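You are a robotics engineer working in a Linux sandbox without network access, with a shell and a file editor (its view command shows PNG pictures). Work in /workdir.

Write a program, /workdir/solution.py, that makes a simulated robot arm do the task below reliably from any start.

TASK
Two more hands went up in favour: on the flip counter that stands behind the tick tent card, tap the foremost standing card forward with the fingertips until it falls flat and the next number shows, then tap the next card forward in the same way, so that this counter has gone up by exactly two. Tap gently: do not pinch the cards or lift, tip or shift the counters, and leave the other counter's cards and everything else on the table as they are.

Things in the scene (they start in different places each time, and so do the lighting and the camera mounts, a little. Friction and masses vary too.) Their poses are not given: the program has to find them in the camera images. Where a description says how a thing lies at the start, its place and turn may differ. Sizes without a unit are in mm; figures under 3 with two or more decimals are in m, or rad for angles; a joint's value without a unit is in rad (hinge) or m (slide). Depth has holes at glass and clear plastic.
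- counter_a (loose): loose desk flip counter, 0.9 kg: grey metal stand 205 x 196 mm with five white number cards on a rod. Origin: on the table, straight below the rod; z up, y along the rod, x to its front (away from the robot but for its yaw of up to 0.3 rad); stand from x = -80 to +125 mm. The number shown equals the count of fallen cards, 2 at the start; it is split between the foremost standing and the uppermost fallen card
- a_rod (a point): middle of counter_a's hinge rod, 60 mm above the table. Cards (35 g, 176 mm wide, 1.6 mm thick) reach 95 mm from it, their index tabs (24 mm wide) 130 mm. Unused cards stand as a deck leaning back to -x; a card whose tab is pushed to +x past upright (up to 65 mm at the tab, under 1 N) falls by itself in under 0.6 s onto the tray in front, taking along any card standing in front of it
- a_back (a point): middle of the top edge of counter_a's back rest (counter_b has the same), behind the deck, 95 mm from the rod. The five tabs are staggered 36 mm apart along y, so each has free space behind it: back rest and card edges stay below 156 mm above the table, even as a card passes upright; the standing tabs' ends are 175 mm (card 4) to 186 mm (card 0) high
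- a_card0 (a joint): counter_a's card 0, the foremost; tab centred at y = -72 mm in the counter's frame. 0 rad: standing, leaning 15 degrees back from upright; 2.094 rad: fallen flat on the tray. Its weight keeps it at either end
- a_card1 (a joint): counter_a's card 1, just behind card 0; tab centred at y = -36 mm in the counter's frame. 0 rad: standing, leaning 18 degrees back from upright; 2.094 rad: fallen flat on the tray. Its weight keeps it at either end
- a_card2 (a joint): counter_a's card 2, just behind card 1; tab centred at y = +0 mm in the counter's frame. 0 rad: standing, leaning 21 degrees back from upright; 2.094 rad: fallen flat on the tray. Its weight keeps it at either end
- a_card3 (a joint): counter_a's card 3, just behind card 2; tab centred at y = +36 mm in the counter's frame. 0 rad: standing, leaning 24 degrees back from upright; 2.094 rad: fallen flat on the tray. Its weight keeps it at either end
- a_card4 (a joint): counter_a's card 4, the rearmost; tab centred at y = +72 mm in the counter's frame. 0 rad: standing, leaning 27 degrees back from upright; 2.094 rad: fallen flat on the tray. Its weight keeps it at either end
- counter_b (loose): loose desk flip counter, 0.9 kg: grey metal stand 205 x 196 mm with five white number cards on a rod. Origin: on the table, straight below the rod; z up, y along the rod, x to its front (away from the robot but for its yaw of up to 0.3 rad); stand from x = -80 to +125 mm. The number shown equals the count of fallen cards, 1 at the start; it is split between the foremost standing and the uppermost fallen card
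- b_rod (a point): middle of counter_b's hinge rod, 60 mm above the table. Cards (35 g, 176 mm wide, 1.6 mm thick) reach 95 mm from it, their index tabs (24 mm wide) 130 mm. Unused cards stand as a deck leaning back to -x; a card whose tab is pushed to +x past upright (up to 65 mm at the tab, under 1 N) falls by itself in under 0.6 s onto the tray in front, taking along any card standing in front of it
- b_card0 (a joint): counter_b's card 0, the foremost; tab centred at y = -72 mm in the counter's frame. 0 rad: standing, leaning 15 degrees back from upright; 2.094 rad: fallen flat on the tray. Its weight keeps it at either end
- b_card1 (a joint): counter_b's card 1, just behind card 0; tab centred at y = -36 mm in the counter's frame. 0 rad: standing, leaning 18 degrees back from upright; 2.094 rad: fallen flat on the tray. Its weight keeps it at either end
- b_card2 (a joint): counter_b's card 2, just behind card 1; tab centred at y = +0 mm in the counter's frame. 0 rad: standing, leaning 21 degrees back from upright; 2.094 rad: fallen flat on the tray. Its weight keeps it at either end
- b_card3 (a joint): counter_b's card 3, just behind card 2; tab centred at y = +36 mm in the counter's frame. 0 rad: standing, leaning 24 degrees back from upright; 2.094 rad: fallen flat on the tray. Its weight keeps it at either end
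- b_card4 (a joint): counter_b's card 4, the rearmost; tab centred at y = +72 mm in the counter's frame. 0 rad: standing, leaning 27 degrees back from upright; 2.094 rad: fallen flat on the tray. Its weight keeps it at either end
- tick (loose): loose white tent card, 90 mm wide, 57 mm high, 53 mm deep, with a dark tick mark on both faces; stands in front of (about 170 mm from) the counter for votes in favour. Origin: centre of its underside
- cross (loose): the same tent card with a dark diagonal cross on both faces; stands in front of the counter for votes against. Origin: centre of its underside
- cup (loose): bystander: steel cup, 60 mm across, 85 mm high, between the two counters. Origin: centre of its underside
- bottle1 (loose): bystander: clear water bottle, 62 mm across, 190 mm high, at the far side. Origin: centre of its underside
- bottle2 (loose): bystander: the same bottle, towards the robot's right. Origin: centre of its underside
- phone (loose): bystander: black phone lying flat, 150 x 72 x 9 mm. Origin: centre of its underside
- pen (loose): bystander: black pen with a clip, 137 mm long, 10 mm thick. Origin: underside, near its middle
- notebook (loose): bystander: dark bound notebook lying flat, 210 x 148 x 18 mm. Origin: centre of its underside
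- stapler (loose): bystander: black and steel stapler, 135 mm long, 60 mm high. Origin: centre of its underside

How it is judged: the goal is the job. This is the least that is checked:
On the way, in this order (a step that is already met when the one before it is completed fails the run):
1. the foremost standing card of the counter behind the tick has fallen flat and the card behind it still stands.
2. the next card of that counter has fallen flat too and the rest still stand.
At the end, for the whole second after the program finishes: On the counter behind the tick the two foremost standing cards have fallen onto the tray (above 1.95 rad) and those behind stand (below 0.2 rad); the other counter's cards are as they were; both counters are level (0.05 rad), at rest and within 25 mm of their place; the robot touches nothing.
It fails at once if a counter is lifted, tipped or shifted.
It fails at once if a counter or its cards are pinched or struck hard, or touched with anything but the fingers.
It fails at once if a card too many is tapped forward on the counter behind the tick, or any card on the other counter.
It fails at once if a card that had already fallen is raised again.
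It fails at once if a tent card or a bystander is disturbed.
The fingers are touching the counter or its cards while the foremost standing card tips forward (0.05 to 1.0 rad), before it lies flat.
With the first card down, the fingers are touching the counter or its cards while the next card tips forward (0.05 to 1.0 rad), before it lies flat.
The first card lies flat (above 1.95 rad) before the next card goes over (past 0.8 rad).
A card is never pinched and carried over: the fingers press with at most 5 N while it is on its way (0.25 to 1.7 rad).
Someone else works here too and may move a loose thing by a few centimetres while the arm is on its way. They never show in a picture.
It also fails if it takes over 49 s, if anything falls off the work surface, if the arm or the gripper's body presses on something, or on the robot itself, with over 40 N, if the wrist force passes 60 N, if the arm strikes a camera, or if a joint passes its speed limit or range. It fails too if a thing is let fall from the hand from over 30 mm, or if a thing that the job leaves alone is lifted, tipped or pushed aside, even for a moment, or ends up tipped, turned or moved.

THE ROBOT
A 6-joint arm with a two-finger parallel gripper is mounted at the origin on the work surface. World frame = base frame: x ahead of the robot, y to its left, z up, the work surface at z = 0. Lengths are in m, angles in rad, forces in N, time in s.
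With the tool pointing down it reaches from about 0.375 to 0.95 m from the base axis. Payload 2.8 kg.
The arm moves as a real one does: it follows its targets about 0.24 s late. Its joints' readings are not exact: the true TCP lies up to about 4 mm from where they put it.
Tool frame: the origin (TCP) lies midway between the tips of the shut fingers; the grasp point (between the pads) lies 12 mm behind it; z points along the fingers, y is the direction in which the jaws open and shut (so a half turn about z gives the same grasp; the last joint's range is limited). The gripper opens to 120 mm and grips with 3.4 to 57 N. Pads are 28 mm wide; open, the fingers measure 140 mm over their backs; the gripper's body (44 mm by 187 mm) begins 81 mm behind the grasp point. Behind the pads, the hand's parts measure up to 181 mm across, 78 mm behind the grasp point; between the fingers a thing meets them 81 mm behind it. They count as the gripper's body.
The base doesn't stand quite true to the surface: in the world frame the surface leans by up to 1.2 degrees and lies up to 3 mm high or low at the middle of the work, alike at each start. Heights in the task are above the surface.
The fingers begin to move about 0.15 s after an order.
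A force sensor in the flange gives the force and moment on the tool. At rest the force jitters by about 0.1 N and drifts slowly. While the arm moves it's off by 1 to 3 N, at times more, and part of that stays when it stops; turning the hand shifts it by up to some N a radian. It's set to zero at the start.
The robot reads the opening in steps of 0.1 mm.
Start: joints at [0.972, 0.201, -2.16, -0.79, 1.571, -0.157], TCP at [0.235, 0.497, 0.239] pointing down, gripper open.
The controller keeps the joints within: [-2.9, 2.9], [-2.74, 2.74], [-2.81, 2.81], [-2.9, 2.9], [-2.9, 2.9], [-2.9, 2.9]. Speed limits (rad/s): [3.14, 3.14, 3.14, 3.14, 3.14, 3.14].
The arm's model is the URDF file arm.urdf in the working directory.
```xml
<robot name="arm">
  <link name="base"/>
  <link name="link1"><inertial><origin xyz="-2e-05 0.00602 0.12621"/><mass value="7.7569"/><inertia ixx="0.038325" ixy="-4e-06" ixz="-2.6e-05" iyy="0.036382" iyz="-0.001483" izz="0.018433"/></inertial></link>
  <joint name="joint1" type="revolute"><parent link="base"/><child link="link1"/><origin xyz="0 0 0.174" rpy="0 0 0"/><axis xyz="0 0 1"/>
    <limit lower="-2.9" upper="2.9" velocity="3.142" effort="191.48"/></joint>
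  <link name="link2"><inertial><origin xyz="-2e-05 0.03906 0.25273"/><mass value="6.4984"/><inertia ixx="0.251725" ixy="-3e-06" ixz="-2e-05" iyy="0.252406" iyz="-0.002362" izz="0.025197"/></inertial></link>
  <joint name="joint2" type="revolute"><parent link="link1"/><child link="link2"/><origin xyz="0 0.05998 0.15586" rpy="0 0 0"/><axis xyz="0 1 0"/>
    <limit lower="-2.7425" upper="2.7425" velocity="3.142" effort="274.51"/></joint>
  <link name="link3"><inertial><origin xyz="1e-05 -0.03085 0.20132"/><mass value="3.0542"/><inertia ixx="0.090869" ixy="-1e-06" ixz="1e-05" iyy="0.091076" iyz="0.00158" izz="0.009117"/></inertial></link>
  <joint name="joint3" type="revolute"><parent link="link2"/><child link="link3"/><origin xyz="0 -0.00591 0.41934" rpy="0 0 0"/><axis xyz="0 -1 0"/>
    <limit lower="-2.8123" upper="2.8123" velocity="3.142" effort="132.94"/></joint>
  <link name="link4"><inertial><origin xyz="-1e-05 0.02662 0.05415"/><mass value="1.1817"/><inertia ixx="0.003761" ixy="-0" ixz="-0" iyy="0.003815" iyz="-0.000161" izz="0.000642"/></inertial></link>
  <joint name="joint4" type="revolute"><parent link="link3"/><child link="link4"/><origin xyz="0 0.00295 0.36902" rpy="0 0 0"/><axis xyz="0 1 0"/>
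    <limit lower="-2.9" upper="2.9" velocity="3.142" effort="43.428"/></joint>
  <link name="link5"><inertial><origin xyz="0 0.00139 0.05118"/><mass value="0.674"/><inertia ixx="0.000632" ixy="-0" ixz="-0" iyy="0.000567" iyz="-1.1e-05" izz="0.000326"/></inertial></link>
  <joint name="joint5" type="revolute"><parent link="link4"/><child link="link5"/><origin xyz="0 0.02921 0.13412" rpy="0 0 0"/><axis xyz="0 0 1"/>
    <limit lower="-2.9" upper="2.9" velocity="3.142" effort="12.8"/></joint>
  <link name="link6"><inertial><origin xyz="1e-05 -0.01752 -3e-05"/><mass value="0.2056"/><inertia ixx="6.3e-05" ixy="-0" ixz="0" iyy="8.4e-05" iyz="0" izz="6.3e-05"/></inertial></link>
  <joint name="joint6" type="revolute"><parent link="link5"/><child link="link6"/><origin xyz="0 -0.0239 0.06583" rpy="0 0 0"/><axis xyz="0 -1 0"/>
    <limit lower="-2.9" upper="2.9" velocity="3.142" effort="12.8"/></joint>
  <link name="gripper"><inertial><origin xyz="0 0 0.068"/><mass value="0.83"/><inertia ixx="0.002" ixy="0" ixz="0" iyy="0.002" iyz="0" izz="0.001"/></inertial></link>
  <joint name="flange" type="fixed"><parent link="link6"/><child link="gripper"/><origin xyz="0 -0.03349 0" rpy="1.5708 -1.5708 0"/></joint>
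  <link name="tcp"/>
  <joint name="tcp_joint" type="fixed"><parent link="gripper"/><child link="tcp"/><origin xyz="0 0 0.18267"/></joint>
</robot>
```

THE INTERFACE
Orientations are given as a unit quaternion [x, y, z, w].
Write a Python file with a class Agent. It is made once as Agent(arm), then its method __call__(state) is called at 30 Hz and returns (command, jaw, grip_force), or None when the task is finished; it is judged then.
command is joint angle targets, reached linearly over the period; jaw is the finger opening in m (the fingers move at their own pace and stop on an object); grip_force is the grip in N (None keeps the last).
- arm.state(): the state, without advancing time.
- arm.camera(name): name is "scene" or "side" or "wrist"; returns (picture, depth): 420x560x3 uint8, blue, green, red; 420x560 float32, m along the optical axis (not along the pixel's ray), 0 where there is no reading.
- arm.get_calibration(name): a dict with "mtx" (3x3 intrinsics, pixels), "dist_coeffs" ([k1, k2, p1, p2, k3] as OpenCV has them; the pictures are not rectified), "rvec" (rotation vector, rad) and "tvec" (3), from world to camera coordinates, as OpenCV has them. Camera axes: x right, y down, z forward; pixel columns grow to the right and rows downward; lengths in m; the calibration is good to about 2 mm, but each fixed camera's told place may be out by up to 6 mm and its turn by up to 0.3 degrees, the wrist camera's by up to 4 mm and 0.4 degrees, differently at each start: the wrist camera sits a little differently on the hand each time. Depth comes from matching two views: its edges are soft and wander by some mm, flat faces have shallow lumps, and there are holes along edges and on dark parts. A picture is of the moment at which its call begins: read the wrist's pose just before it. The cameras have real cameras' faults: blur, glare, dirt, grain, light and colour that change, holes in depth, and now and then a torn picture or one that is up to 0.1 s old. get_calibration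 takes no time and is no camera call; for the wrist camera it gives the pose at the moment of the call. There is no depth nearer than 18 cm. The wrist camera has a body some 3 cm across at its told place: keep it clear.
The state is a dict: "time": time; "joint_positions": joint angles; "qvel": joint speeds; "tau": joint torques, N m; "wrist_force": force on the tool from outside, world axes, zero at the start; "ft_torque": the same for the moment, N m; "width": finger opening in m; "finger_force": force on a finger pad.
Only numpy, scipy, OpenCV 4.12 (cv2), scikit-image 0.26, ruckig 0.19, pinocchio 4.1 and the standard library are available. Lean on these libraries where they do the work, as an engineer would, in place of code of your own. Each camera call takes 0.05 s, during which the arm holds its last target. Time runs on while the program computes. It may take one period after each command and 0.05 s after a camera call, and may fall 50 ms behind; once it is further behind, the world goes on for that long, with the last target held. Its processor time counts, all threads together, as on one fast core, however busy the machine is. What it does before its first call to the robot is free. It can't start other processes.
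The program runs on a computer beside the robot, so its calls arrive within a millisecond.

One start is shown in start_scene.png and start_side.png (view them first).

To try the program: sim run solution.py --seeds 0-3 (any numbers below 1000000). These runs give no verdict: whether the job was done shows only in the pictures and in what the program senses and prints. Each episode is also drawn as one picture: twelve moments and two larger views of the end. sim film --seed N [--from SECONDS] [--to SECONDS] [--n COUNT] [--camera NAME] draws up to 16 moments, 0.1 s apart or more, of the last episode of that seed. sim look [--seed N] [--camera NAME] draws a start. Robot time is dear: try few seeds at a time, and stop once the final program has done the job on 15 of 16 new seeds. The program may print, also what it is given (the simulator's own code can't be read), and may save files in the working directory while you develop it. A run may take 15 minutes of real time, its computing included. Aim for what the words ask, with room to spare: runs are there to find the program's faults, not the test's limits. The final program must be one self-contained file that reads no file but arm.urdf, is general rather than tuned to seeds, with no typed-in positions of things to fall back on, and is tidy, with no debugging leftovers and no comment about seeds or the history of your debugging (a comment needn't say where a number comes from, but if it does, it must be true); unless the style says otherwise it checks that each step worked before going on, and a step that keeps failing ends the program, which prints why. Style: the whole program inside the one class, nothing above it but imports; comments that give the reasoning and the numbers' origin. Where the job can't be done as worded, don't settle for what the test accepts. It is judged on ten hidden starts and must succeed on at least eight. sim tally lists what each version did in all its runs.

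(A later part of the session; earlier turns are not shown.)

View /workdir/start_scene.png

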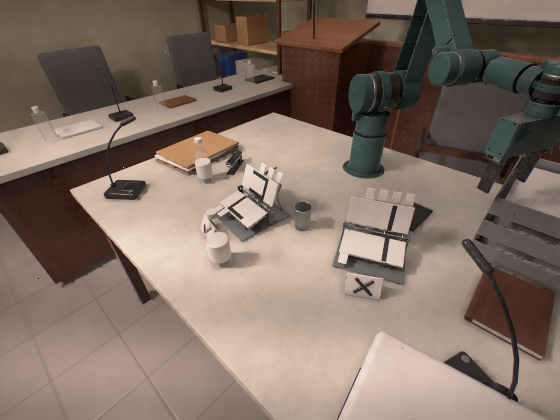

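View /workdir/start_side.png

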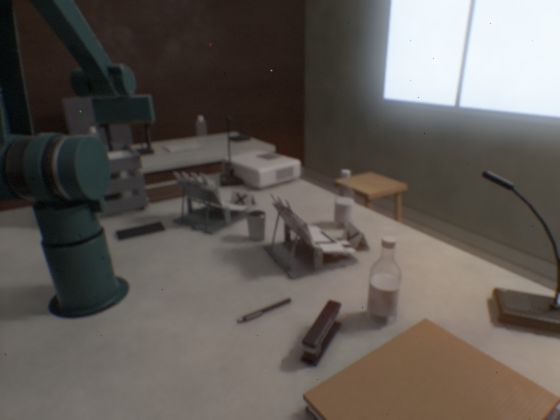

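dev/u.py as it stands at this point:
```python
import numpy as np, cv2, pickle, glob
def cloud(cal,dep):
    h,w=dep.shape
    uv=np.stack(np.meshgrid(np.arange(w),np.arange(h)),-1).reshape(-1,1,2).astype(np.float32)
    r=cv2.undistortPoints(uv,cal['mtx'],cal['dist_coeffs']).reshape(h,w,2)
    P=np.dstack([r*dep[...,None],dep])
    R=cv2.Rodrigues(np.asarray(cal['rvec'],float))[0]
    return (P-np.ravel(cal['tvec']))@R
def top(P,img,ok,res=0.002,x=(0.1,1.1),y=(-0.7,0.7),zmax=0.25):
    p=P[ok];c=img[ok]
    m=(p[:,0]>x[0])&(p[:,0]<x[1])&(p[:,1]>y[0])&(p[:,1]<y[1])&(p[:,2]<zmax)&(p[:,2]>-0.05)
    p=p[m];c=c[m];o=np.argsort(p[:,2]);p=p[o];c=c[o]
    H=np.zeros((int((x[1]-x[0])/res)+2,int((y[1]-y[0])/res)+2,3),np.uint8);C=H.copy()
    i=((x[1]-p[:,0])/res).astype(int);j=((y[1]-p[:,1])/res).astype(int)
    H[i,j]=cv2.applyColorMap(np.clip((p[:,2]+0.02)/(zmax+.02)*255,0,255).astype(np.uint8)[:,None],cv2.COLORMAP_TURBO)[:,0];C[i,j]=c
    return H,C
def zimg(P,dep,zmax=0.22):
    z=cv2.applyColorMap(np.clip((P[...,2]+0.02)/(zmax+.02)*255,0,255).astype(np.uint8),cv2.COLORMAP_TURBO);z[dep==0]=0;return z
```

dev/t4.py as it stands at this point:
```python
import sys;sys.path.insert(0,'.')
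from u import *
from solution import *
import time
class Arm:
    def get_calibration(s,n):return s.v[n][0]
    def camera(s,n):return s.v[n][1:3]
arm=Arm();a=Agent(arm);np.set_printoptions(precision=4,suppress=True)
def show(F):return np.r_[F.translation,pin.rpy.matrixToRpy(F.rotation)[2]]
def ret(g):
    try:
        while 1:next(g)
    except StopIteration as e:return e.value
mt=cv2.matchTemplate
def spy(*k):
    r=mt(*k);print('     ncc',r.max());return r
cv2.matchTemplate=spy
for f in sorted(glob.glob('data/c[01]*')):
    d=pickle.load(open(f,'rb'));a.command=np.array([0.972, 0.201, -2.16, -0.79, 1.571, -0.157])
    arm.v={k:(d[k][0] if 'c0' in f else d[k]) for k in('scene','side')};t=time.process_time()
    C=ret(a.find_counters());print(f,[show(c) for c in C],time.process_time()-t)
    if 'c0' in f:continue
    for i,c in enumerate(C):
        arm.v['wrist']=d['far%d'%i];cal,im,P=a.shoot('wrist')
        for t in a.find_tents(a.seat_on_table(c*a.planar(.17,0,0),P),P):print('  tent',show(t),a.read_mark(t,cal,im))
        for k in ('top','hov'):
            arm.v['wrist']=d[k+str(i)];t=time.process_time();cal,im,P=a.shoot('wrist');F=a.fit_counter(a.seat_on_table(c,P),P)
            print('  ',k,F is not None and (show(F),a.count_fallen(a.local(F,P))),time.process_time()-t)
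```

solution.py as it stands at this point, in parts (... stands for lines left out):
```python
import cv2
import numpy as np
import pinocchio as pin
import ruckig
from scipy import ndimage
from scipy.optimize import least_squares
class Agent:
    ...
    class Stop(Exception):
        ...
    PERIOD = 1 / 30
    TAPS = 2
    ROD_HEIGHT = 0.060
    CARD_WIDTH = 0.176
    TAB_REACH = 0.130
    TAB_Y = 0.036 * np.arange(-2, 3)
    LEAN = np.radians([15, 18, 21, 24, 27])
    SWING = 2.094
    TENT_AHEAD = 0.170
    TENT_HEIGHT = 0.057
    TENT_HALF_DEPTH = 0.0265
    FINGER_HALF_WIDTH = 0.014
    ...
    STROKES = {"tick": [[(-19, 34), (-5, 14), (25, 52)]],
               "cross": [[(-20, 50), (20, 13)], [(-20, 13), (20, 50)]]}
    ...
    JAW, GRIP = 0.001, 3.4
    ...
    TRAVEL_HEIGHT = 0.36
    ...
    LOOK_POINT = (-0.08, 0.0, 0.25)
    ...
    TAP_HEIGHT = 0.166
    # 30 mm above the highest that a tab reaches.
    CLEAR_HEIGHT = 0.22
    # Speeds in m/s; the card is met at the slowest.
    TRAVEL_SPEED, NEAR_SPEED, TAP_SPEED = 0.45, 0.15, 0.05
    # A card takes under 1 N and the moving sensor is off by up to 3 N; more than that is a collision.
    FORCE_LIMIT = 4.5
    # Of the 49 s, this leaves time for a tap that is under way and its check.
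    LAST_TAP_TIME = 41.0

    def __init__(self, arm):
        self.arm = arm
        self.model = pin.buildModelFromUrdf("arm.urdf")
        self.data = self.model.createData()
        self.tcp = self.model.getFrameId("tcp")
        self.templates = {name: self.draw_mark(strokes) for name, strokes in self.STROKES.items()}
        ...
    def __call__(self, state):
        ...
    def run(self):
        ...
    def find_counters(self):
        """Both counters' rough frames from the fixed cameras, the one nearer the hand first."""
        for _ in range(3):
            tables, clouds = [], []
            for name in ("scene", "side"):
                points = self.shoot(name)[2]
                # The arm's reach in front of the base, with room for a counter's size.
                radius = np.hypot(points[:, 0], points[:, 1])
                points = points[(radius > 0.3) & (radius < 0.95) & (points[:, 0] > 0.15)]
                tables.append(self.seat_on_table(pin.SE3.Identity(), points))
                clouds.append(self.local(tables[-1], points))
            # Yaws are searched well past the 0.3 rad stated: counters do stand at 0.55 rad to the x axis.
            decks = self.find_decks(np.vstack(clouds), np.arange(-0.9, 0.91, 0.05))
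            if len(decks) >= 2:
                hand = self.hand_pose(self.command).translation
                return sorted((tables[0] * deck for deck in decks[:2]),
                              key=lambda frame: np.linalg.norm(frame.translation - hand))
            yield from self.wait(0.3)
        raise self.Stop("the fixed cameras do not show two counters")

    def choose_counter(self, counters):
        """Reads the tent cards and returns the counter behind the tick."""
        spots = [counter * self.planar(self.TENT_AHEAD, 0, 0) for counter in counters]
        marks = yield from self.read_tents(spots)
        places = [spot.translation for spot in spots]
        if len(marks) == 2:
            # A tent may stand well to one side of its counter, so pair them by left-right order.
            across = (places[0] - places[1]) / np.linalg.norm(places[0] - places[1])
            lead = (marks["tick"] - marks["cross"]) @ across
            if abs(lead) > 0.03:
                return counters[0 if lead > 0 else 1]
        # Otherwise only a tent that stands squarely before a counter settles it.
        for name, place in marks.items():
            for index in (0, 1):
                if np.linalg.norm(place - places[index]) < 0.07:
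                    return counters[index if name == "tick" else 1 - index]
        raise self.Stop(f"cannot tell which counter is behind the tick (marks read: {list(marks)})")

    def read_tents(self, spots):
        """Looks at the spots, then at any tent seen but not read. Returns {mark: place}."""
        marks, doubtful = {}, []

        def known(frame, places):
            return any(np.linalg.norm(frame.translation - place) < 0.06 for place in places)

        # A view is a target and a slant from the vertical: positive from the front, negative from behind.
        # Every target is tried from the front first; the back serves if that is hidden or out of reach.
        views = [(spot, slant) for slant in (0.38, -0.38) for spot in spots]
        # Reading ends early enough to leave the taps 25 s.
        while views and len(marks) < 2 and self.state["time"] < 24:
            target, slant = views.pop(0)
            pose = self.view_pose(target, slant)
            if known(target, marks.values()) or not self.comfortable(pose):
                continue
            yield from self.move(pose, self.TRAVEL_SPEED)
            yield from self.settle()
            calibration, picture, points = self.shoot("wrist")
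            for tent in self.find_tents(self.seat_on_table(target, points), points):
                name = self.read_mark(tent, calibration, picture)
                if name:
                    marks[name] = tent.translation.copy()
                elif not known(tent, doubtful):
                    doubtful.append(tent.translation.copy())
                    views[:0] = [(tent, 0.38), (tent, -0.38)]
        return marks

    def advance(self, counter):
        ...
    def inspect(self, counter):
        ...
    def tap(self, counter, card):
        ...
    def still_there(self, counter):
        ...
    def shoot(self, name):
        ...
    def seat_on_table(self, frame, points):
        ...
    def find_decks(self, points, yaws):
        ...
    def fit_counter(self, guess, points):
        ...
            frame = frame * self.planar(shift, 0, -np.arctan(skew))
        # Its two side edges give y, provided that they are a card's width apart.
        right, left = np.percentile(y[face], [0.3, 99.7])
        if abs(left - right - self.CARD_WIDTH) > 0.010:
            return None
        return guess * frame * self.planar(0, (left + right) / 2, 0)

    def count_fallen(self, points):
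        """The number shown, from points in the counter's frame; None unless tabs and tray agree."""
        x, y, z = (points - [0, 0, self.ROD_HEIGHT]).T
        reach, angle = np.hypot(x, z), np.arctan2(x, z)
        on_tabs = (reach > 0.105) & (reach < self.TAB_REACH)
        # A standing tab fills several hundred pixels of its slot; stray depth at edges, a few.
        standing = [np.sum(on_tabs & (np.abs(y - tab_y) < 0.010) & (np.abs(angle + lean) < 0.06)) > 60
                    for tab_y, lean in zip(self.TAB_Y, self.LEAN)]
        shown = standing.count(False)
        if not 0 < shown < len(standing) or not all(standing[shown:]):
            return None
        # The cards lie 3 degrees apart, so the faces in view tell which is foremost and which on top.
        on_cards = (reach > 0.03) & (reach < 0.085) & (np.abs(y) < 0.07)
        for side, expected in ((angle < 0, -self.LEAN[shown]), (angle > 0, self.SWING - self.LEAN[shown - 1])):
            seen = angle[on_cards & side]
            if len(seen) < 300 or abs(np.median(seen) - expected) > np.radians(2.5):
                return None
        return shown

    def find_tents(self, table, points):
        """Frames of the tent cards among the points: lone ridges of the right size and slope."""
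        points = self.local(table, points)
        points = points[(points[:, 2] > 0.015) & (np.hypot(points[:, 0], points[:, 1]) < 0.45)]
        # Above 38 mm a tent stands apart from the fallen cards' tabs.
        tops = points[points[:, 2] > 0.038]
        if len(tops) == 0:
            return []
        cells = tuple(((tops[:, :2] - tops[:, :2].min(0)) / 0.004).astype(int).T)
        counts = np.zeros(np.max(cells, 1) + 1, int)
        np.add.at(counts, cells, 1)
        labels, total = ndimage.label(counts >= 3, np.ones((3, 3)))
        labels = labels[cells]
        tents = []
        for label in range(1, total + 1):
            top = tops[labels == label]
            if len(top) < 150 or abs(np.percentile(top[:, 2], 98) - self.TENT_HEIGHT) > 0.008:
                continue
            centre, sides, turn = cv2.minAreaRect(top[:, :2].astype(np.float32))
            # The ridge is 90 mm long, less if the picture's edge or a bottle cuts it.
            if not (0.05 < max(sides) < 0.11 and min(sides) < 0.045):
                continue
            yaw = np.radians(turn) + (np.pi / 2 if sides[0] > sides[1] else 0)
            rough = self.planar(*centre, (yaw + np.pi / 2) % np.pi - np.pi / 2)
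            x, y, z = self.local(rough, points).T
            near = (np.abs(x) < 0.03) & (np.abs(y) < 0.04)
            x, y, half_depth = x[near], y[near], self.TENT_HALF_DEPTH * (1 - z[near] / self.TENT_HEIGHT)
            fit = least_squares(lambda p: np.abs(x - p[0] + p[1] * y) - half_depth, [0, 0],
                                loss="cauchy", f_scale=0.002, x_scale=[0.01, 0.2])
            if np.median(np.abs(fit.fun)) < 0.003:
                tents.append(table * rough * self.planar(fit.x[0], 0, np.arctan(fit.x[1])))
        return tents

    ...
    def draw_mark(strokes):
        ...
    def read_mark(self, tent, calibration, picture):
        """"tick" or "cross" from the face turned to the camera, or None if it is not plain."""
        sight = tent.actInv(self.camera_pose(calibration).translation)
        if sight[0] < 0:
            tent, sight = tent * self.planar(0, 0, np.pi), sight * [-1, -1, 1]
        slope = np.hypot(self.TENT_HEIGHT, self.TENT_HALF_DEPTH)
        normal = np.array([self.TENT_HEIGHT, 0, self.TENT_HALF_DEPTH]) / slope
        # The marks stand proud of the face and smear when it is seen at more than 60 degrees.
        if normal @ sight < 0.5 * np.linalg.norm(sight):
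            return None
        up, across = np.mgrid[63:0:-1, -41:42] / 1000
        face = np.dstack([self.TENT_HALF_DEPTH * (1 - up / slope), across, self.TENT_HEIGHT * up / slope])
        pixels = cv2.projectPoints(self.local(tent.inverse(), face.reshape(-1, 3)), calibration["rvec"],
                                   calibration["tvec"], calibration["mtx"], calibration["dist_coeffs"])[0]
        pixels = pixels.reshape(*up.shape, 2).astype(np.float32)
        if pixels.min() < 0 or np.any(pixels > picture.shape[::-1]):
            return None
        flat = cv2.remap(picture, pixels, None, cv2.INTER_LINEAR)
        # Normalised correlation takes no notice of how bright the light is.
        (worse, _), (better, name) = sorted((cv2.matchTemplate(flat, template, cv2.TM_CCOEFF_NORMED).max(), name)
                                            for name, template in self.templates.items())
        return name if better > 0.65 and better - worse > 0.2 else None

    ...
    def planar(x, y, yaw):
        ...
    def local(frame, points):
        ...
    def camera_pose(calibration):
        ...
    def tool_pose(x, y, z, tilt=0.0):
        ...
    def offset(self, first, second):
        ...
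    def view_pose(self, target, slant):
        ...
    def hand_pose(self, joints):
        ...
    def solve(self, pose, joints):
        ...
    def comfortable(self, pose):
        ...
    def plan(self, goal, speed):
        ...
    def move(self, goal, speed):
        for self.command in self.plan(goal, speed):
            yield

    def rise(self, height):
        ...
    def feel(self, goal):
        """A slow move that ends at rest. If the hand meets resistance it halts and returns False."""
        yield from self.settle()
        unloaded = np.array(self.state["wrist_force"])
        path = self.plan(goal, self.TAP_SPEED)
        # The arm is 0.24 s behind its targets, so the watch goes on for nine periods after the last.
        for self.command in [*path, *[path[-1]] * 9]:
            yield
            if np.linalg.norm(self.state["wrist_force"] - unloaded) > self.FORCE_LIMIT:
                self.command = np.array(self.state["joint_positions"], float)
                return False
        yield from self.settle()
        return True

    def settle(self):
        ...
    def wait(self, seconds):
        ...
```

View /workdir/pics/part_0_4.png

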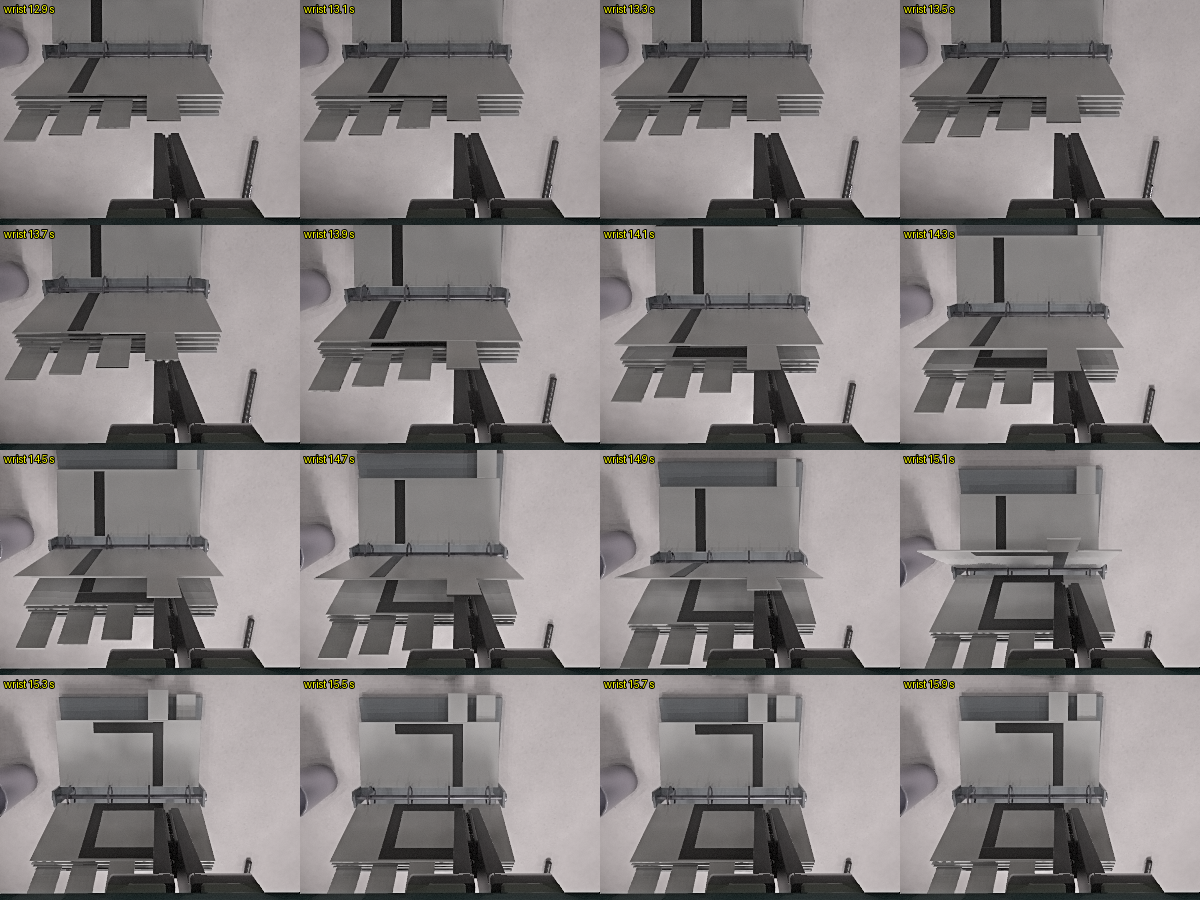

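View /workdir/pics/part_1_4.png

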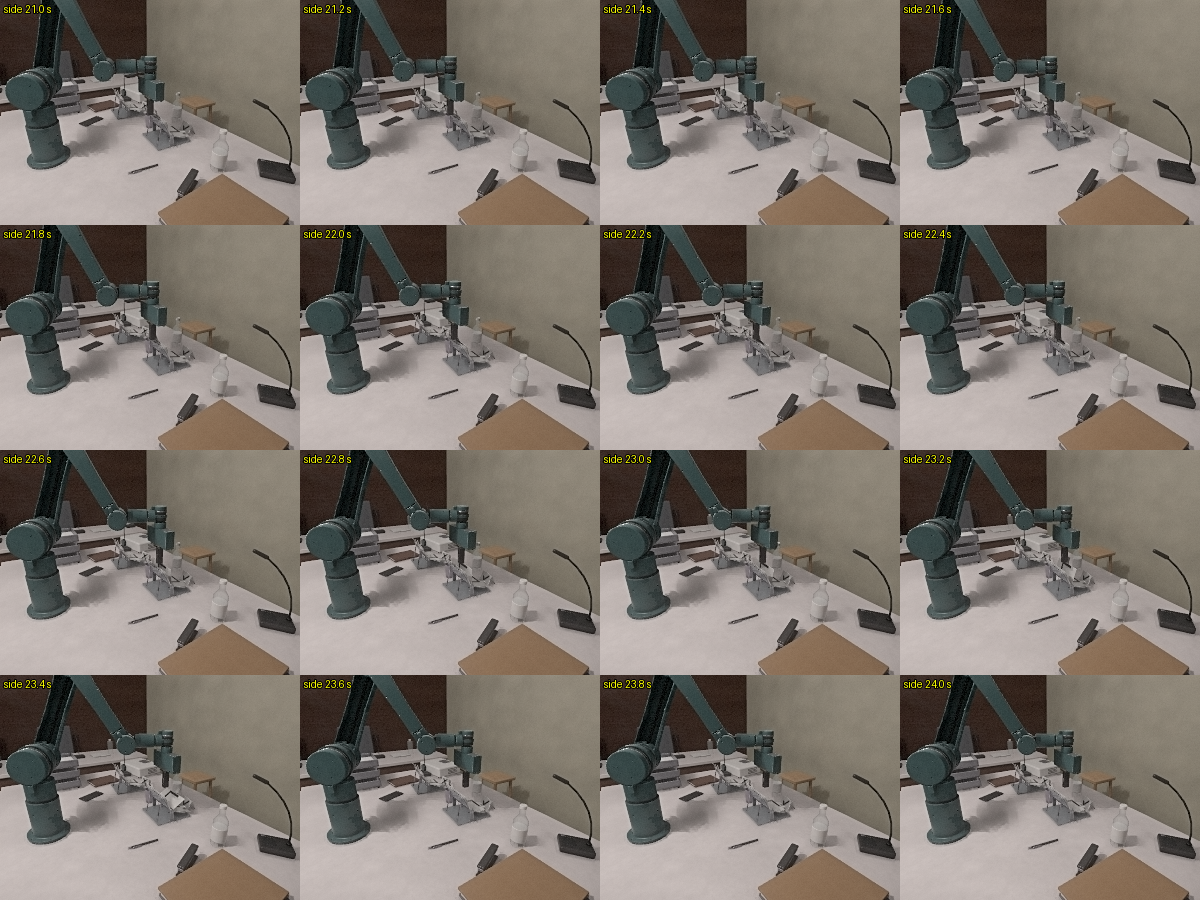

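```bash
cd /workdir; sim run dev/run.py --seeds 11,15,20,21,3,1 2>&1 | grep -v drawn
```

```text
seed 11: ran (26.55 s, 0.05 s of it while the program computed)
  peaks (forces smoothed over 0.04 s; joint_speed as a share of its limit): {'wrist_N': 1.27, 'joint_speed': 0.35}
  printed:
    counters [ 0.5794  0.0883 -0.0023  0.35  ] [ 0.6246 -0.146  -0.0017  0.3   ]
    4.8 tent [ 0.7879 -0.1    -0.0016  0.3575] cross
    4.8 tent [ 0.7323  0.1525 -0.0036  0.1931] tick
    8.7 fit (array([ 0.5795,  0.0905, -0.0054,  0.3509]), np.float64(2.2))
       shown 2
    11.8 feel True dF 1.38 pad 0.0
    11.8 fit (array([ 0.5795,  0.0909, -0.0054,  0.35  ]), np.float64(0.4))
    14.6 feel True dF 2.21 pad 0.0
    16.8 fit (array([ 0.5794,  0.0905, -0.0054,  0.3497]), np.float64(0.2))
       shown 3
    19.9 feel True dF 1.24 pad 0.0
    19.9 fit (array([ 0.5795,  0.0909, -0.0054,  0.3503]), np.float64(0.4))
    22.9 feel True dF 1.49 pad 0.0
    25.2 fit (array([ 0.5795,  0.0906, -0.0054,  0.3511]), np.float64(0.2))
       shown 4
    Done: the counter behind the tick went from 2 to 4.
seed 15: ran (27.37 s, 0.09 s of it while the program computed)
  peaks (forces smoothed over 0.04 s; joint_speed as a share of its limit): {'wrist_N': 1.62, 'joint_speed': 0.36}
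  printed:
    counters [ 0.6293  0.1781 -0.0069 -0.6   ] [ 0.5445 -0.1396 -0.0086 -0.3   ]
    4.6 tent [ 0.8368  0.2557  0.0004 -0.3937] cross
    6.2 tent [ 0.6287 -0.361  -0.0008 -0.5644] tick
    9.8 fit (array([ 0.5448, -0.135 , -0.0021, -0.3429]), np.float64(6.1))
       shown 1
    12.8 feel True dF 1.81 pad 0.0
    12.8 fit (array([ 0.5456, -0.1355, -0.0021, -0.3415]), np.float64(1.1))
    15.5 feel True dF 2.26 pad 0.0
    17.9 fit (array([ 0.5449, -0.1351, -0.0021, -0.3416]), np.float64(0.2))
       shown 2
    20.9 feel True dF 1.16 pad 0.0
    20.9 fit (array([ 0.5455, -0.1356, -0.0021, -0.3419]), np.float64(0.8))
    23.7 feel True dF 1.95 pad 0.0
    26.0 fit (array([ 0.5448, -0.135 , -0.0021, -0.3417]), np.float64(0.1))
       shown 3
    Done: the counter behind the tick went from 1 to 3.
seed 20: ran (26.73 s, 0.1 s of it while the program computed)
  peaks (forces smoothed over 0.04 s; joint_speed as a share of its limit): {'wrist_N': 1.25, 'joint_speed': 0.35}
  printed:
    counters [ 0.559   0.1863 -0.005   0.6   ] [ 0.5215 -0.1697 -0.0045  0.1   ]
    4.5 tent [ 0.6938 -0.1271 -0.0009  0.0627] tick
    4.5 tent [ 0.697   0.2755 -0.0022  0.7309] cross
    8.9 fit (array([ 0.5267, -0.1571, -0.0032,  0.143 ]), np.float64(15.4))
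       shown 2
    11.9 feel True dF 1.19 pad 0.0
    11.9 fit (array([ 0.5273, -0.1573, -0.0033,  0.1424]), np.float64(0.6))
    14.8 feel True dF 1.91 pad 0.0
    17.0 fit (array([ 0.5267, -0.1571, -0.0033,  0.1418]), np.float64(0.1))
       shown 3
    20.1 feel True dF 1.39 pad 0.0
    20.1 fit (array([ 0.5269, -0.1575, -0.0033,  0.1425]), np.float64(0.5))
    23.1 feel True dF 1.92 pad 0.0
    25.4 fit (array([ 0.5267, -0.157 , -0.0033,  0.1424]), np.float64(0.1))
       shown 4
    Done: the counter behind the tick went from 2 to 4.
seed 21: ran (28.29 s, 0.07 s of it while the program computed)
  peaks (forces smoothed over 0.04 s; joint_speed as a share of its limit): {'wrist_N': 1.63, 'joint_speed': 0.37}
  printed:
    counters [ 0.5476  0.1611 -0.0024 -0.65  ] [ 0.5681 -0.2427 -0.0031 -0.    ]
    4.0 tent [ 0.687   0.055  -0.0027 -0.4405] tick
    5.8 tent [ 0.6855  0.049  -0.0033 -0.4414] None
    5.8 tent [ 0.7389 -0.229  -0.0023 -0.0856] cross
    10.6 fit (array([ 0.5489,  0.1626, -0.0032, -0.6339]), np.float64(2.4))
       shown 2
    13.6 feel True dF 1.28 pad 0.0
    13.6 fit (array([ 0.5492,  0.1629, -0.0032, -0.6336]), np.float64(0.4))
    16.4 feel True dF 1.62 pad 0.0
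    18.6 fit (array([ 0.549 ,  0.1626, -0.0031, -0.6341]), np.float64(0.1))
       shown 3
    21.7 feel True dF 1.54 pad 0.0
    21.7 fit (array([ 0.5494,  0.1628, -0.0031, -0.6337]), np.float64(0.5))
    24.6 feel True dF 1.61 pad 0.0
    26.9 fit (array([ 0.5491,  0.1628, -0.0031, -0.6324]), np.float64(0.2))
       shown 4
    Done: the counter behind the tick went from 2 to 4.
seed 3: ran (27.93 s, 0.05 s of it while the program computed)
  peaks (forces smoothed over 0.04 s; joint_speed as a share of its limit): {'wrist_N': 1.65, 'joint_speed': 0.37}
  printed:
    counters [ 0.55    0.2137 -0.0034  0.2   ] [ 0.4746 -0.1733 -0.0031 -0.25  ]
    4.7 tent [ 0.7145  0.2478 -0.0012  0.0953] cross
    6.8 tent [ 0.6359 -0.2076 -0.0012 -0.2484] tick
    10.1 fit (array([ 0.4732, -0.1703, -0.0026, -0.2204]), np.float64(4.9))
       shown 2
    13.1 feel True dF 1.12 pad 0.0
    13.1 fit (array([ 0.4732, -0.1706, -0.0026, -0.2204]), np.float64(0.4))
    15.9 feel True dF 1.77 pad 0.0
    18.2 fit (array([ 0.4731, -0.17  , -0.0026, -0.2204]), np.float64(0.3))
       shown 3
    21.3 feel True dF 1.47 pad 0.0
    21.3 fit (array([ 0.4729, -0.1707, -0.0026, -0.2201]), np.float64(0.7))
    24.2 feel True dF 1.76 pad 0.0
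    26.6 fit (array([ 0.4731, -0.17  , -0.0026, -0.2198]), np.float64(0.0))
       shown 4
    Done: the counter behind the tick went from 2 to 4.
seed 1: ran (30.47 s, 0.06 s of it while the program computed)
  peaks (forces smoothed over 0.04 s; joint_speed as a share of its limit): {'wrist_N': 1.63, 'joint_speed': 0.36}
  printed:
    counters [ 0.568   0.3318 -0.0064  0.1   ] [ 0.5274 -0.3154 -0.008   0.1   ]
    5.7 tent [ 0.6923 -0.3039 -0.0031  0.15  ] tick
    9.2 tent [ 0.7214  0.3511 -0.0056  0.192 ] cross
    12.8 fit (array([ 0.5272, -0.3112, -0.0045,  0.0723]), np.float64(4.8))
       shown 2
    15.7 feel True dF 1.29 pad 0.0
    15.7 fit (array([ 0.5275, -0.3114, -0.0045,  0.0725]), np.float64(0.4))
    18.5 feel True dF 1.68 pad 0.0
    20.8 fit (array([ 0.5271, -0.3111, -0.0045,  0.0731]), np.float64(0.2))
       shown 3
    23.9 feel True dF 1.47 pad 0.0
    23.9 fit (array([ 0.5274, -0.3115, -0.0045,  0.0729]), np.float64(0.5))
    26.9 feel True dF 1.68 pad 0.0
    29.1 fit (array([ 0.5272, -0.311 , -0.0045,  0.0731]), np.float64(0.2))
       shown 4
    Done: the counter behind the tick went from 2 to 4.
6 run
```

```bash
cd /workdir; python - <<'E'
s=open('solution.py').read()
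def rep(a,b):
    global s
    assert s.count(a)==1,a
    s=s.replace(a,b)
rep('''    # Of the 49 s, this leaves time for a tap that is under way and its check.
    LAST_TAP_TIME = 41.0
''','''    # Of the 49 s allowed, a tap and its check take 9 s; a view and the way to the counter, 4 s each.
    LAST_VIEW_TIME, LAST_TAP_TIME = 21.0, 39.0
''')
rep("# Yaws are searched well past the 0.3 rad stated: counters do stand at 0.55 rad to the x axis.","# A counter can stand at over 0.6 rad to the world's x axis, so the search in yaw is wide.")
rep("marks = yield from self.read_tents(spots)","marks = yield from self.read_tents(spots, [counter.translation for counter in counters])")
rep('''    def read_tents(self, spots):
        """Looks at the spots, then at any tent seen but not read. Returns {mark: place}."""''','''    def read_tents(self, spots, rods):
        """Looks at the spots before the counters and at any tent seen but not read. Returns {mark: place}."""''')
rep('''        def known(frame, places):
            return any(np.linalg.norm(frame.translation - place) < 0.06 for place in places)''','''        def near(frame, places, distance=0.06):
            return any(np.linalg.norm(frame.translation - place) < distance for place in places)''')
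rep('''        views = [(spot, slant) for slant in (0.38, -0.38) for spot in spots]
        # Reading ends early enough to leave the taps 25 s.
        while views and len(marks) < 2 and self.state["time"] < 24:''','''        slants = (0.38, -0.38)
        views = [(spot, slant) for spot in spots for slant in slants]
        while views and len(marks) < 2 and self.state["time"] < self.LAST_VIEW_TIME:''')
rep("if known(target, marks","if near(target, marks")
rep('''                elif not known(tent, doubtful):
                    doubtful.append(tent.translation.copy())
                    views[:0] = [(tent, 0.38), (tent, -0.38)]''','''                # A ridge within a counter's stand is one of its cards, cut off by the picture's edge.
                elif not near(tent, doubtful) and not near(tent, rods, 0.115):
                    doubtful.append(tent.translation.copy())
                    views[:0] = [(tent, slant) for slant in slants]''')
rep('''""""tick" or "cross" from the face turned to the camera, or None if it is not plain."""''','''"""The name of the mark on the face turned to the camera, or None if it is not plain."""''')
rep('''        for self.command in self.plan(goal, speed):
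''','''        for joints in self.plan(goal, speed):
            self.command = joints
''')
rep('''        for self.command in [*path, *[path[-1]] * 9]:
''','''        for joints in [*path, *[path[-1]] * 9]:
            self.command = joints
''')
open('solution.py','w').write(s)
E
cat solution.py dev/wrap.py > dev/run.py
cat dev/run.py - > dev/run_moved.py <<'E'
_B=Agent
class Agent(_B):
    n=0
    def advance(s,c):
        a=np.random.default_rng().uniform(0,6.28);print('offset dir',a)
        yield from super().advance(c*s.planar(0.06*np.cos(a),0.06*np.sin(a),0.2*np.sign(np.sin(3*a))))
    def tap(s,c,k):
        s.n+=1
        return (yield from super().tap(c*s.planar(-0.01,0.03,0) if s.n==1 else c,k))
E
sim run dev/run_moved.py --seeds 6,11,24 | grep -v drawn
```

```text
seed 6: ran (36.58 s, 0.06 s of it while the program computed)
  peaks (forces smoothed over 0.04 s; joint_speed as a share of its limit): {'wrist_N': 1.74, 'joint_speed': 0.36}
  printed:
    counters [ 0.4667  0.3202 -0.0018  0.4   ] [ 0.6211 -0.2303  0.0001  0.05  ]
    3.9 tent [ 0.7321  0.2204 -0.0016  0.0818] tick
    6.9 tent [ 0.7293  0.2213 -0.0032  0.0694] tick
    9.2 tent [ 0.8004 -0.0239 -0.0005  0.3603] cross
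    offset dir 0.009042441626752367
    12.6 fit (array([ 0.4597,  0.3181, -0.0026,  0.3904]), np.float64(82.3))
       shown None
    14.0 fit (array([ 0.4599,  0.3178, -0.0029,  0.3897]), np.float64(0.4))
       shown 1
    17.0 feel True dF 1.22 pad 0.0
    17.0 fit (array([ 0.4602,  0.3178, -0.0029,  0.3901]), np.float64(31.9))
    19.0 fit (array([ 0.4599,  0.3179, -0.003 ,  0.3903]), np.float64(0.1))
       shown 1
    Card 1 still stands: the counter was no longer where it had been measured.
    22.1 feel True dF 1.67 pad 0.0
    22.1 fit (array([ 0.4602,  0.318 , -0.003 ,  0.3903]), np.float64(0.3))
    24.8 feel True dF 1.82 pad 0.0
    27.1 fit (array([ 0.4598,  0.3179, -0.0029,  0.3901]), np.float64(0.1))
       shown 2
    30.1 feel True dF 1.59 pad 0.0
    30.1 fit (array([ 0.4602,  0.3181, -0.0029,  0.3909]), np.float64(0.5))
    33.0 feel True dF 2.43 pad 0.0
    35.2 fit (array([ 0.4598,  0.318 , -0.0029,  0.391 ]), np.float64(0.2))
       shown 3
    Done: the counter behind the tick went from 1 to 3.
seed 11: ran (32.73 s, 0.05 s of it while the program computed)
  peaks (forces smoothed over 0.04 s; joint_speed as a share of its limit): {'wrist_N': 1.57, 'joint_speed': 0.35}
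  printed:
    counters [ 0.5794  0.0883 -0.0023  0.35  ] [ 0.6246 -0.146  -0.0017  0.3   ]
    4.8 tent [ 0.7879 -0.1    -0.0016  0.3575] cross
    4.8 tent [ 0.7323  0.1525 -0.0036  0.1931] tick
    offset dir 6.24950272576058
    8.4 fit (array([ 0.5786,  0.0909, -0.0052,  0.3506]), np.float64(74.5))
       shown 2
    9.8 fit (array([ 0.5795,  0.0905, -0.0054,  0.3503]), np.float64(1.0))
       shown 2
    12.9 feel True dF 1.61 pad 0.0
    12.9 fit (array([ 0.5797,  0.0907, -0.0054,  0.3501]), np.float64(31.6))
    14.9 fit (array([ 0.5795,  0.0906, -0.0054,  0.3501]), np.float64(0.1))
       shown 2
    Card 2 still stands: the counter was no longer where it had been measured.
    17.9 feel True dF 1.13 pad 0.0
    17.9 fit (array([ 0.5795,  0.0909, -0.0054,  0.3505]), np.float64(0.3))
    20.8 feel True dF 1.78 pad 0.0
    23.0 fit (array([ 0.5794,  0.0906, -0.0053,  0.351 ]), np.float64(0.1))
       shown 3
    26.1 feel True dF 1.51 pad 0.0
    26.1 fit (array([ 0.5796,  0.0908, -0.0053,  0.3506]), np.float64(0.3))
    29.1 feel True dF 1.81 pad 0.0
    31.4 fit (array([ 0.5796,  0.0906, -0.0054,  0.351 ]), np.float64(0.2))
       shown 4
    Done: the counter behind the tick went from 2 to 4.
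seed 24: ran (39.01 s, 0.06 s of it while the program computed)
  peaks (forces smoothed over 0.04 s; joint_speed as a share of its limit): {'wrist_N': 1.66, 'joint_speed': 0.37}
  printed:
    counters [ 0.476   0.2116 -0.0044  0.05  ] [ 0.4937 -0.2732 -0.0021 -0.5   ]
    6.2 tent [ 0.6432  0.2266 -0.0033  0.1649] tick
    10.1 tent [ 0.6515 -0.3546 -0.0055 -0.4454] cross
    offset dir 4.266844688990728
    14.5 fit (array([ 0.4752,  0.2165, -0.0058,  0.0313]), np.float64(73.1))
       shown None
    16.0 fit (array([ 0.4764,  0.2149, -0.0059,  0.0333]), np.float64(2.1))
       shown 2
    19.1 feel True dF 1.30 pad 0.0
    19.1 fit (array([ 0.4763,  0.2148, -0.0059,  0.032 ]), np.float64(31.8))
    21.1 fit (array([ 0.4765,  0.2152, -0.006 ,  0.0344]), np.float64(0.3))
       shown 2
    Card 2 still stands: the counter was no longer where it had been measured.
    24.1 feel True dF 1.33 pad 0.0
    24.1 fit (array([ 0.4764,  0.2149, -0.006 ,  0.0327]), np.float64(0.4))
    27.0 feel True dF 2.12 pad 0.0
    29.3 fit (array([ 0.4764,  0.2151, -0.006 ,  0.033 ]), np.float64(0.2))
       shown 3
    32.4 feel True dF 1.51 pad 0.0
    32.4 fit (array([ 0.4763,  0.2146, -0.006 ,  0.032 ]), np.float64(0.5))
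    35.3 feel True dF 1.65 pad 0.0
    37.7 fit (array([ 0.4765,  0.2151, -0.0059,  0.0339]), np.float64(0.2))
       shown 4
    Done: the counter behind the tick went from 2 to 4.
3 run
```

```bash
cd /workdir; cat dev/run.py - > dev/run_s.py <<'E'
SAVE=True
_B=Agent
class Agent(_B):
    def advance(s,c):
        yield
E
sim run dev/run_s.py --seeds 24 | grep -v drawn
cat > dev/v2.py <<'E'
from u import *
S=[s for s in pickle.load(open(sorted(glob.glob('data/r_*'))[-1],'rb')) if s[1]=='wrist'];r=[]
for t,n,cal,im,P in S:
    uv=cv2.projectPoints(P.astype(float),cal['rvec'],cal['tvec'],cal['mtx'],cal['dist_coeffs'])[0][:,0].round().astype(int)
    Z=np.zeros((420,560,3));D=np.zeros((420,560));Z[uv[:,1],uv[:,0]]=P;D[uv[:,1],uv[:,0]]=1
    r.append(np.vstack([cv2.cvtColor(im,cv2.COLOR_GRAY2BGR),zimg(Z,D,0.1)]));print(t)
cv2.imwrite('pics/a.png',np.hstack(r))
E
python dev/v2.py
```

View /workdir/pics/a.png

```text
seed 24: ran (11.47 s, 0.06 s of it while the program computed)
  peaks (forces smoothed over 0.04 s; joint_speed as a share of its limit): {'wrist_N': 1.46, 'joint_speed': 0.37}
  printed:
    counters [ 0.476   0.2116 -0.0044  0.05  ] [ 0.4937 -0.2732 -0.0021 -0.5   ]
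    6.2 tent [ 0.6432  0.2266 -0.0033  0.1649] tick
    10.1 tent [ 0.6515 -0.3546 -0.0055 -0.4454] cross
1 run
3.6917
6.2083
10.0917
```

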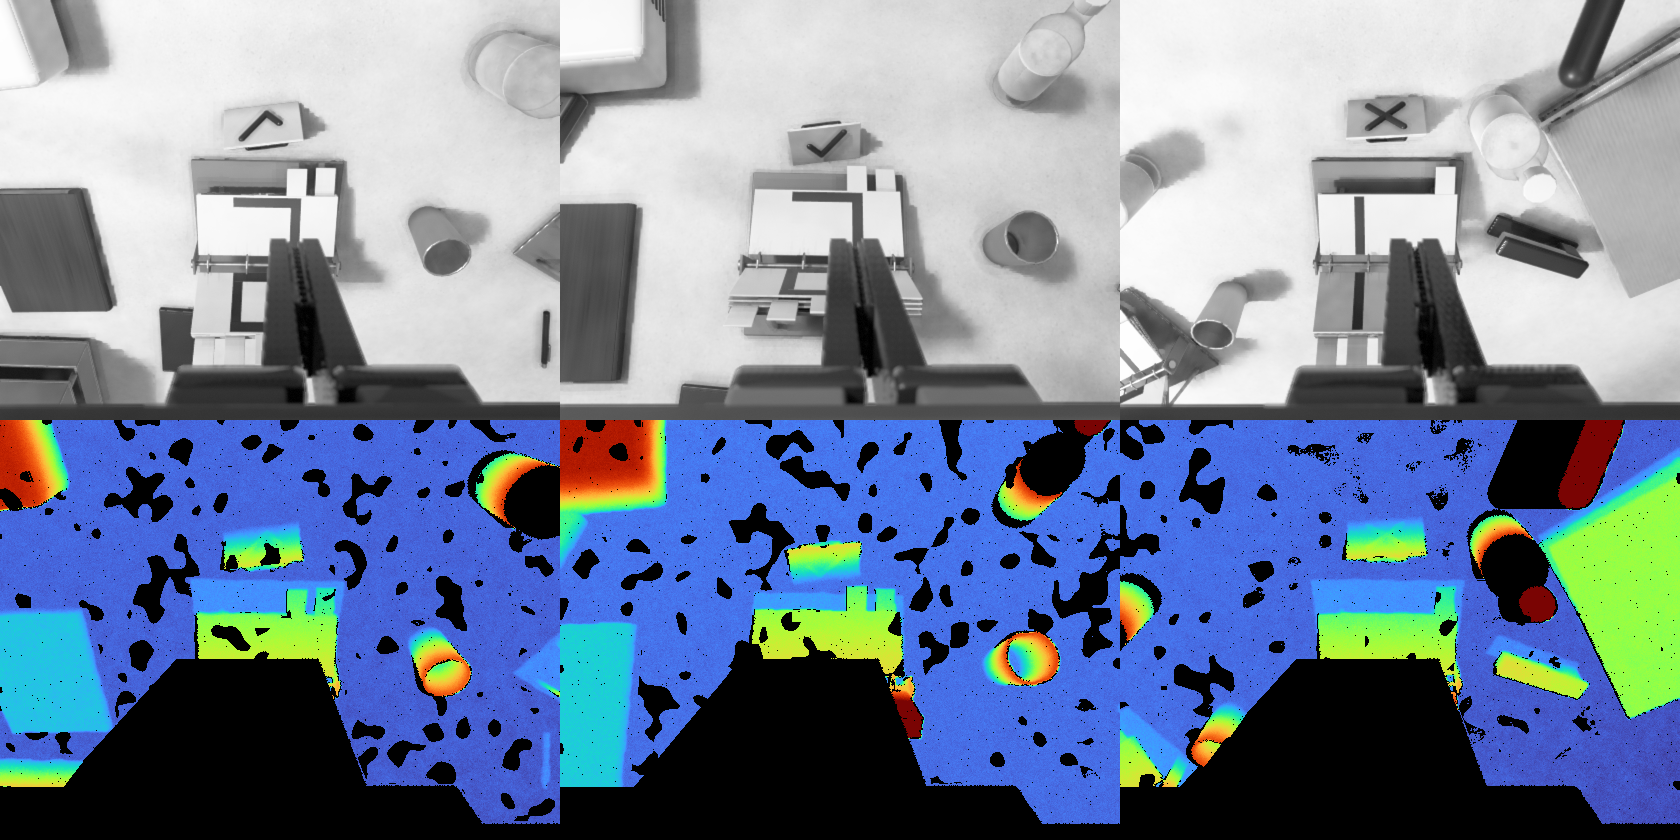

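```bash
cd /workdir; python - <<'E'
s=open('solution.py').read()
def rep(a,b):
    global s
    assert s.count(a)==1,a
    s=s.replace(a,b)
i=s.index('    def count_fallen');j=s.index('    def find_tents')
s=s[:i]+'''    def count_fallen(self, points):
        """The number shown, from points in the counter's frame; None unless deck, tray and tabs agree."""
        x, y, z = (points - [0, 0, self.ROD_HEIGHT]).T
        reach, angle = np.hypot(x, z), np.arctan2(x, z)
        # The cards lie 3 degrees apart, so the faces in view tell which is foremost and which on top.
        on_cards = (reach > 0.03) & (reach < 0.085) & (np.abs(y) < 0.07)
        deck, tray = angle[on_cards & (angle < 0)], angle[on_cards & (angle > 0)]
        if min(len(deck), len(tray)) < 300:
            return None
        shown = int(np.abs(np.median(deck) + self.LEAN).argmin())
        # A card counts as flat up to 8 degrees short of the tray; half of that is allowed here.
        if shown == 0 or abs(np.median(tray) - self.SWING + self.LEAN[shown - 1]) > np.radians(4):
            return None
        # A standing tab fills hundreds of pixels of its slot, but glare can blank one out.
        on_tabs = (reach > 0.105) & (reach < self.TAB_REACH)
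        standing = [np.sum(on_tabs & (np.abs(y - tab_y) < 0.010) & (np.abs(angle + lean) < 0.06)) > 60
                    for tab_y, lean in zip(self.TAB_Y, self.LEAN)]
        return shown if any(standing[shown:]) and not any(standing[:shown]) else None

'''+s[j:]
rep('''        counts = np.zeros(np.max(cells, 1) + 1, int)
        np.add.at(counts, cells, 1)
        labels, total = ndimage.label(counts >= 3, np.ones((3, 3)))
        labels = labels[cells]
''','''        counts, tall = np.zeros((2, *np.max(cells, 1) + 1), int)
        np.add.at(counts, cells, 1)
        np.add.at(tall, cells, tops[:, 2] > 0.07)
        # Taller neighbours are cut away; the rest grows by 8 mm to bridge the holes that glare leaves.
        ridges = (counts >= 3) & ~ndimage.maximum_filter(tall >= 2, 5)
        labels, total = ndimage.label(ndimage.maximum_filter(ridges, 5))
        labels = (labels * ridges)[cells]
''')
rep("*np.max(cells, 1) + 1)","*(np.max(cells, 1) + 1))")
open('solution.py','w').write(s)
E
cat >> dev/t4.py <<'E'
for t,n,cal,im,P in pickle.load(open(sorted(glob.glob('data/r_*'))[-1],'rb')):
    if n=='wrist':
        P=P.astype(float)
        for T in a.find_tents(a.seat_on_table(a.planar(.65,.2 if t<8 else -.35,0),P),P):print(t,show(T),a.read_mark(T,cal,im))
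E
sed -i 's/^mt=cv2/md=np.median\ndef sp(v):\n    r=md(v)\n    if abs(r)>.2:print("     ang %.2f"%np.degrees(r))\n    return r\nnp.median=sp\nmt=cv2/' dev/t4.py; python dev/t4.py | grep -v c0_
```

```text
data/c1_1799216180359.pkl [array([ 0.4961,  0.2971, -0.0002, -0.05  ]), array([ 0.5024, -0.1278,  0.0009,  0.1   ])] 1.1819032430000007
     ncc 0.40313587
     ncc 0.93772733
  tent [ 0.6698  0.2816 -0.0073  0.0737] cross
     ang -21.07
     ang 101.19
   top (array([ 0.4958,  0.2965, -0.0075, -0.0865]), 2) 0.6734381270000007
     ang -21.13
     ang 101.26
   hov (array([ 0.4962,  0.2962, -0.0075, -0.0852]), 2) 0.8272894510000004
     ncc 0.94352293
     ncc 0.43491125
  tent [ 0.6612 -0.1017 -0.0069 -0.0274] tick
     ang -18.12
     ang 104.23
   top (array([ 0.4972, -0.1253, -0.007 ,  0.1189]), 1) 0.7901556020000005
     ang -18.13
     ang 104.29
   hov (array([ 0.4976, -0.1253, -0.0069,  0.1202]), 1) 0.6657958949999987
data/c1_1799216181137.pkl [array([ 0.5266,  0.3252,  0.0012, -0.15  ]), array([ 0.5542, -0.1229,  0.0014, -0.05  ])] 1.3394817979999996
     ncc 0.35502744
     ncc 0.9513312
  tent [ 0.6987  0.3165 -0.0075  0.1288] cross
     ang -21.13
     ang 101.32
   top (array([ 0.5269,  0.3285, -0.0083, -0.1169]), 2) 0.6887675099999999
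     ang -21.10
     ang 101.54
   hov (array([ 0.5271,  0.3279, -0.0085, -0.1175]), 2) 0.9075870619999975
     ncc 0.9508756
     ncc 0.41869533
  tent [ 0.73   -0.1225 -0.0069 -0.1418] tick
     ang -18.16
     ang 104.41
   top (array([ 0.5541, -0.1207, -0.0076, -0.0613]), 1) 0.7675267460000015
     ang -17.87
     ang 104.44
   hov (array([ 0.5541, -0.1208, -0.0078, -0.0622]), 1) 0.8520960840000029
data/c1_1799216181584.pkl [array([ 0.4689,  0.3207, -0.0017,  0.4   ]), array([ 0.6209, -0.2253,  0.0001,  0.05  ])] 1.4137031270000016
  tent [ 0.7315  0.2245 -0.0018  0.0589] None
     ang -17.99
     ang 104.43
   top (array([ 0.4596,  0.3183, -0.0027,  0.3911]), 1) 0.8818647730000002
     ang -17.92
     ang 104.50
   hov (array([ 0.4599,  0.318 , -0.0029,  0.3906]), 1) 0.7547327639999999
  tent [ 0.8042 -0.0244 -0.0001  0.3715] None
     ang -21.11
     ang 101.25
   top (array([ 0.6157, -0.2295, -0.0014,  0.0197]), 2) 0.7266169829999995
     ang -21.12
     ang 101.32
   hov (array([ 0.616 , -0.2299, -0.0016,  0.0191]), 2) 0.9481982739999992
     ncc 0.9655901
     ncc 0.44222307
3.6917 [ 0.6444  0.2277 -0.0058  0.1672] tick
     ncc 0.8912366
     ncc 0.42073914
6.2083 [ 0.6433  0.2261 -0.0033  0.1651] tick
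     ncc 0.4473117
     ncc 0.9544856
10.0917 [ 0.6514 -0.3547 -0.0055 -0.445 ] cross
```

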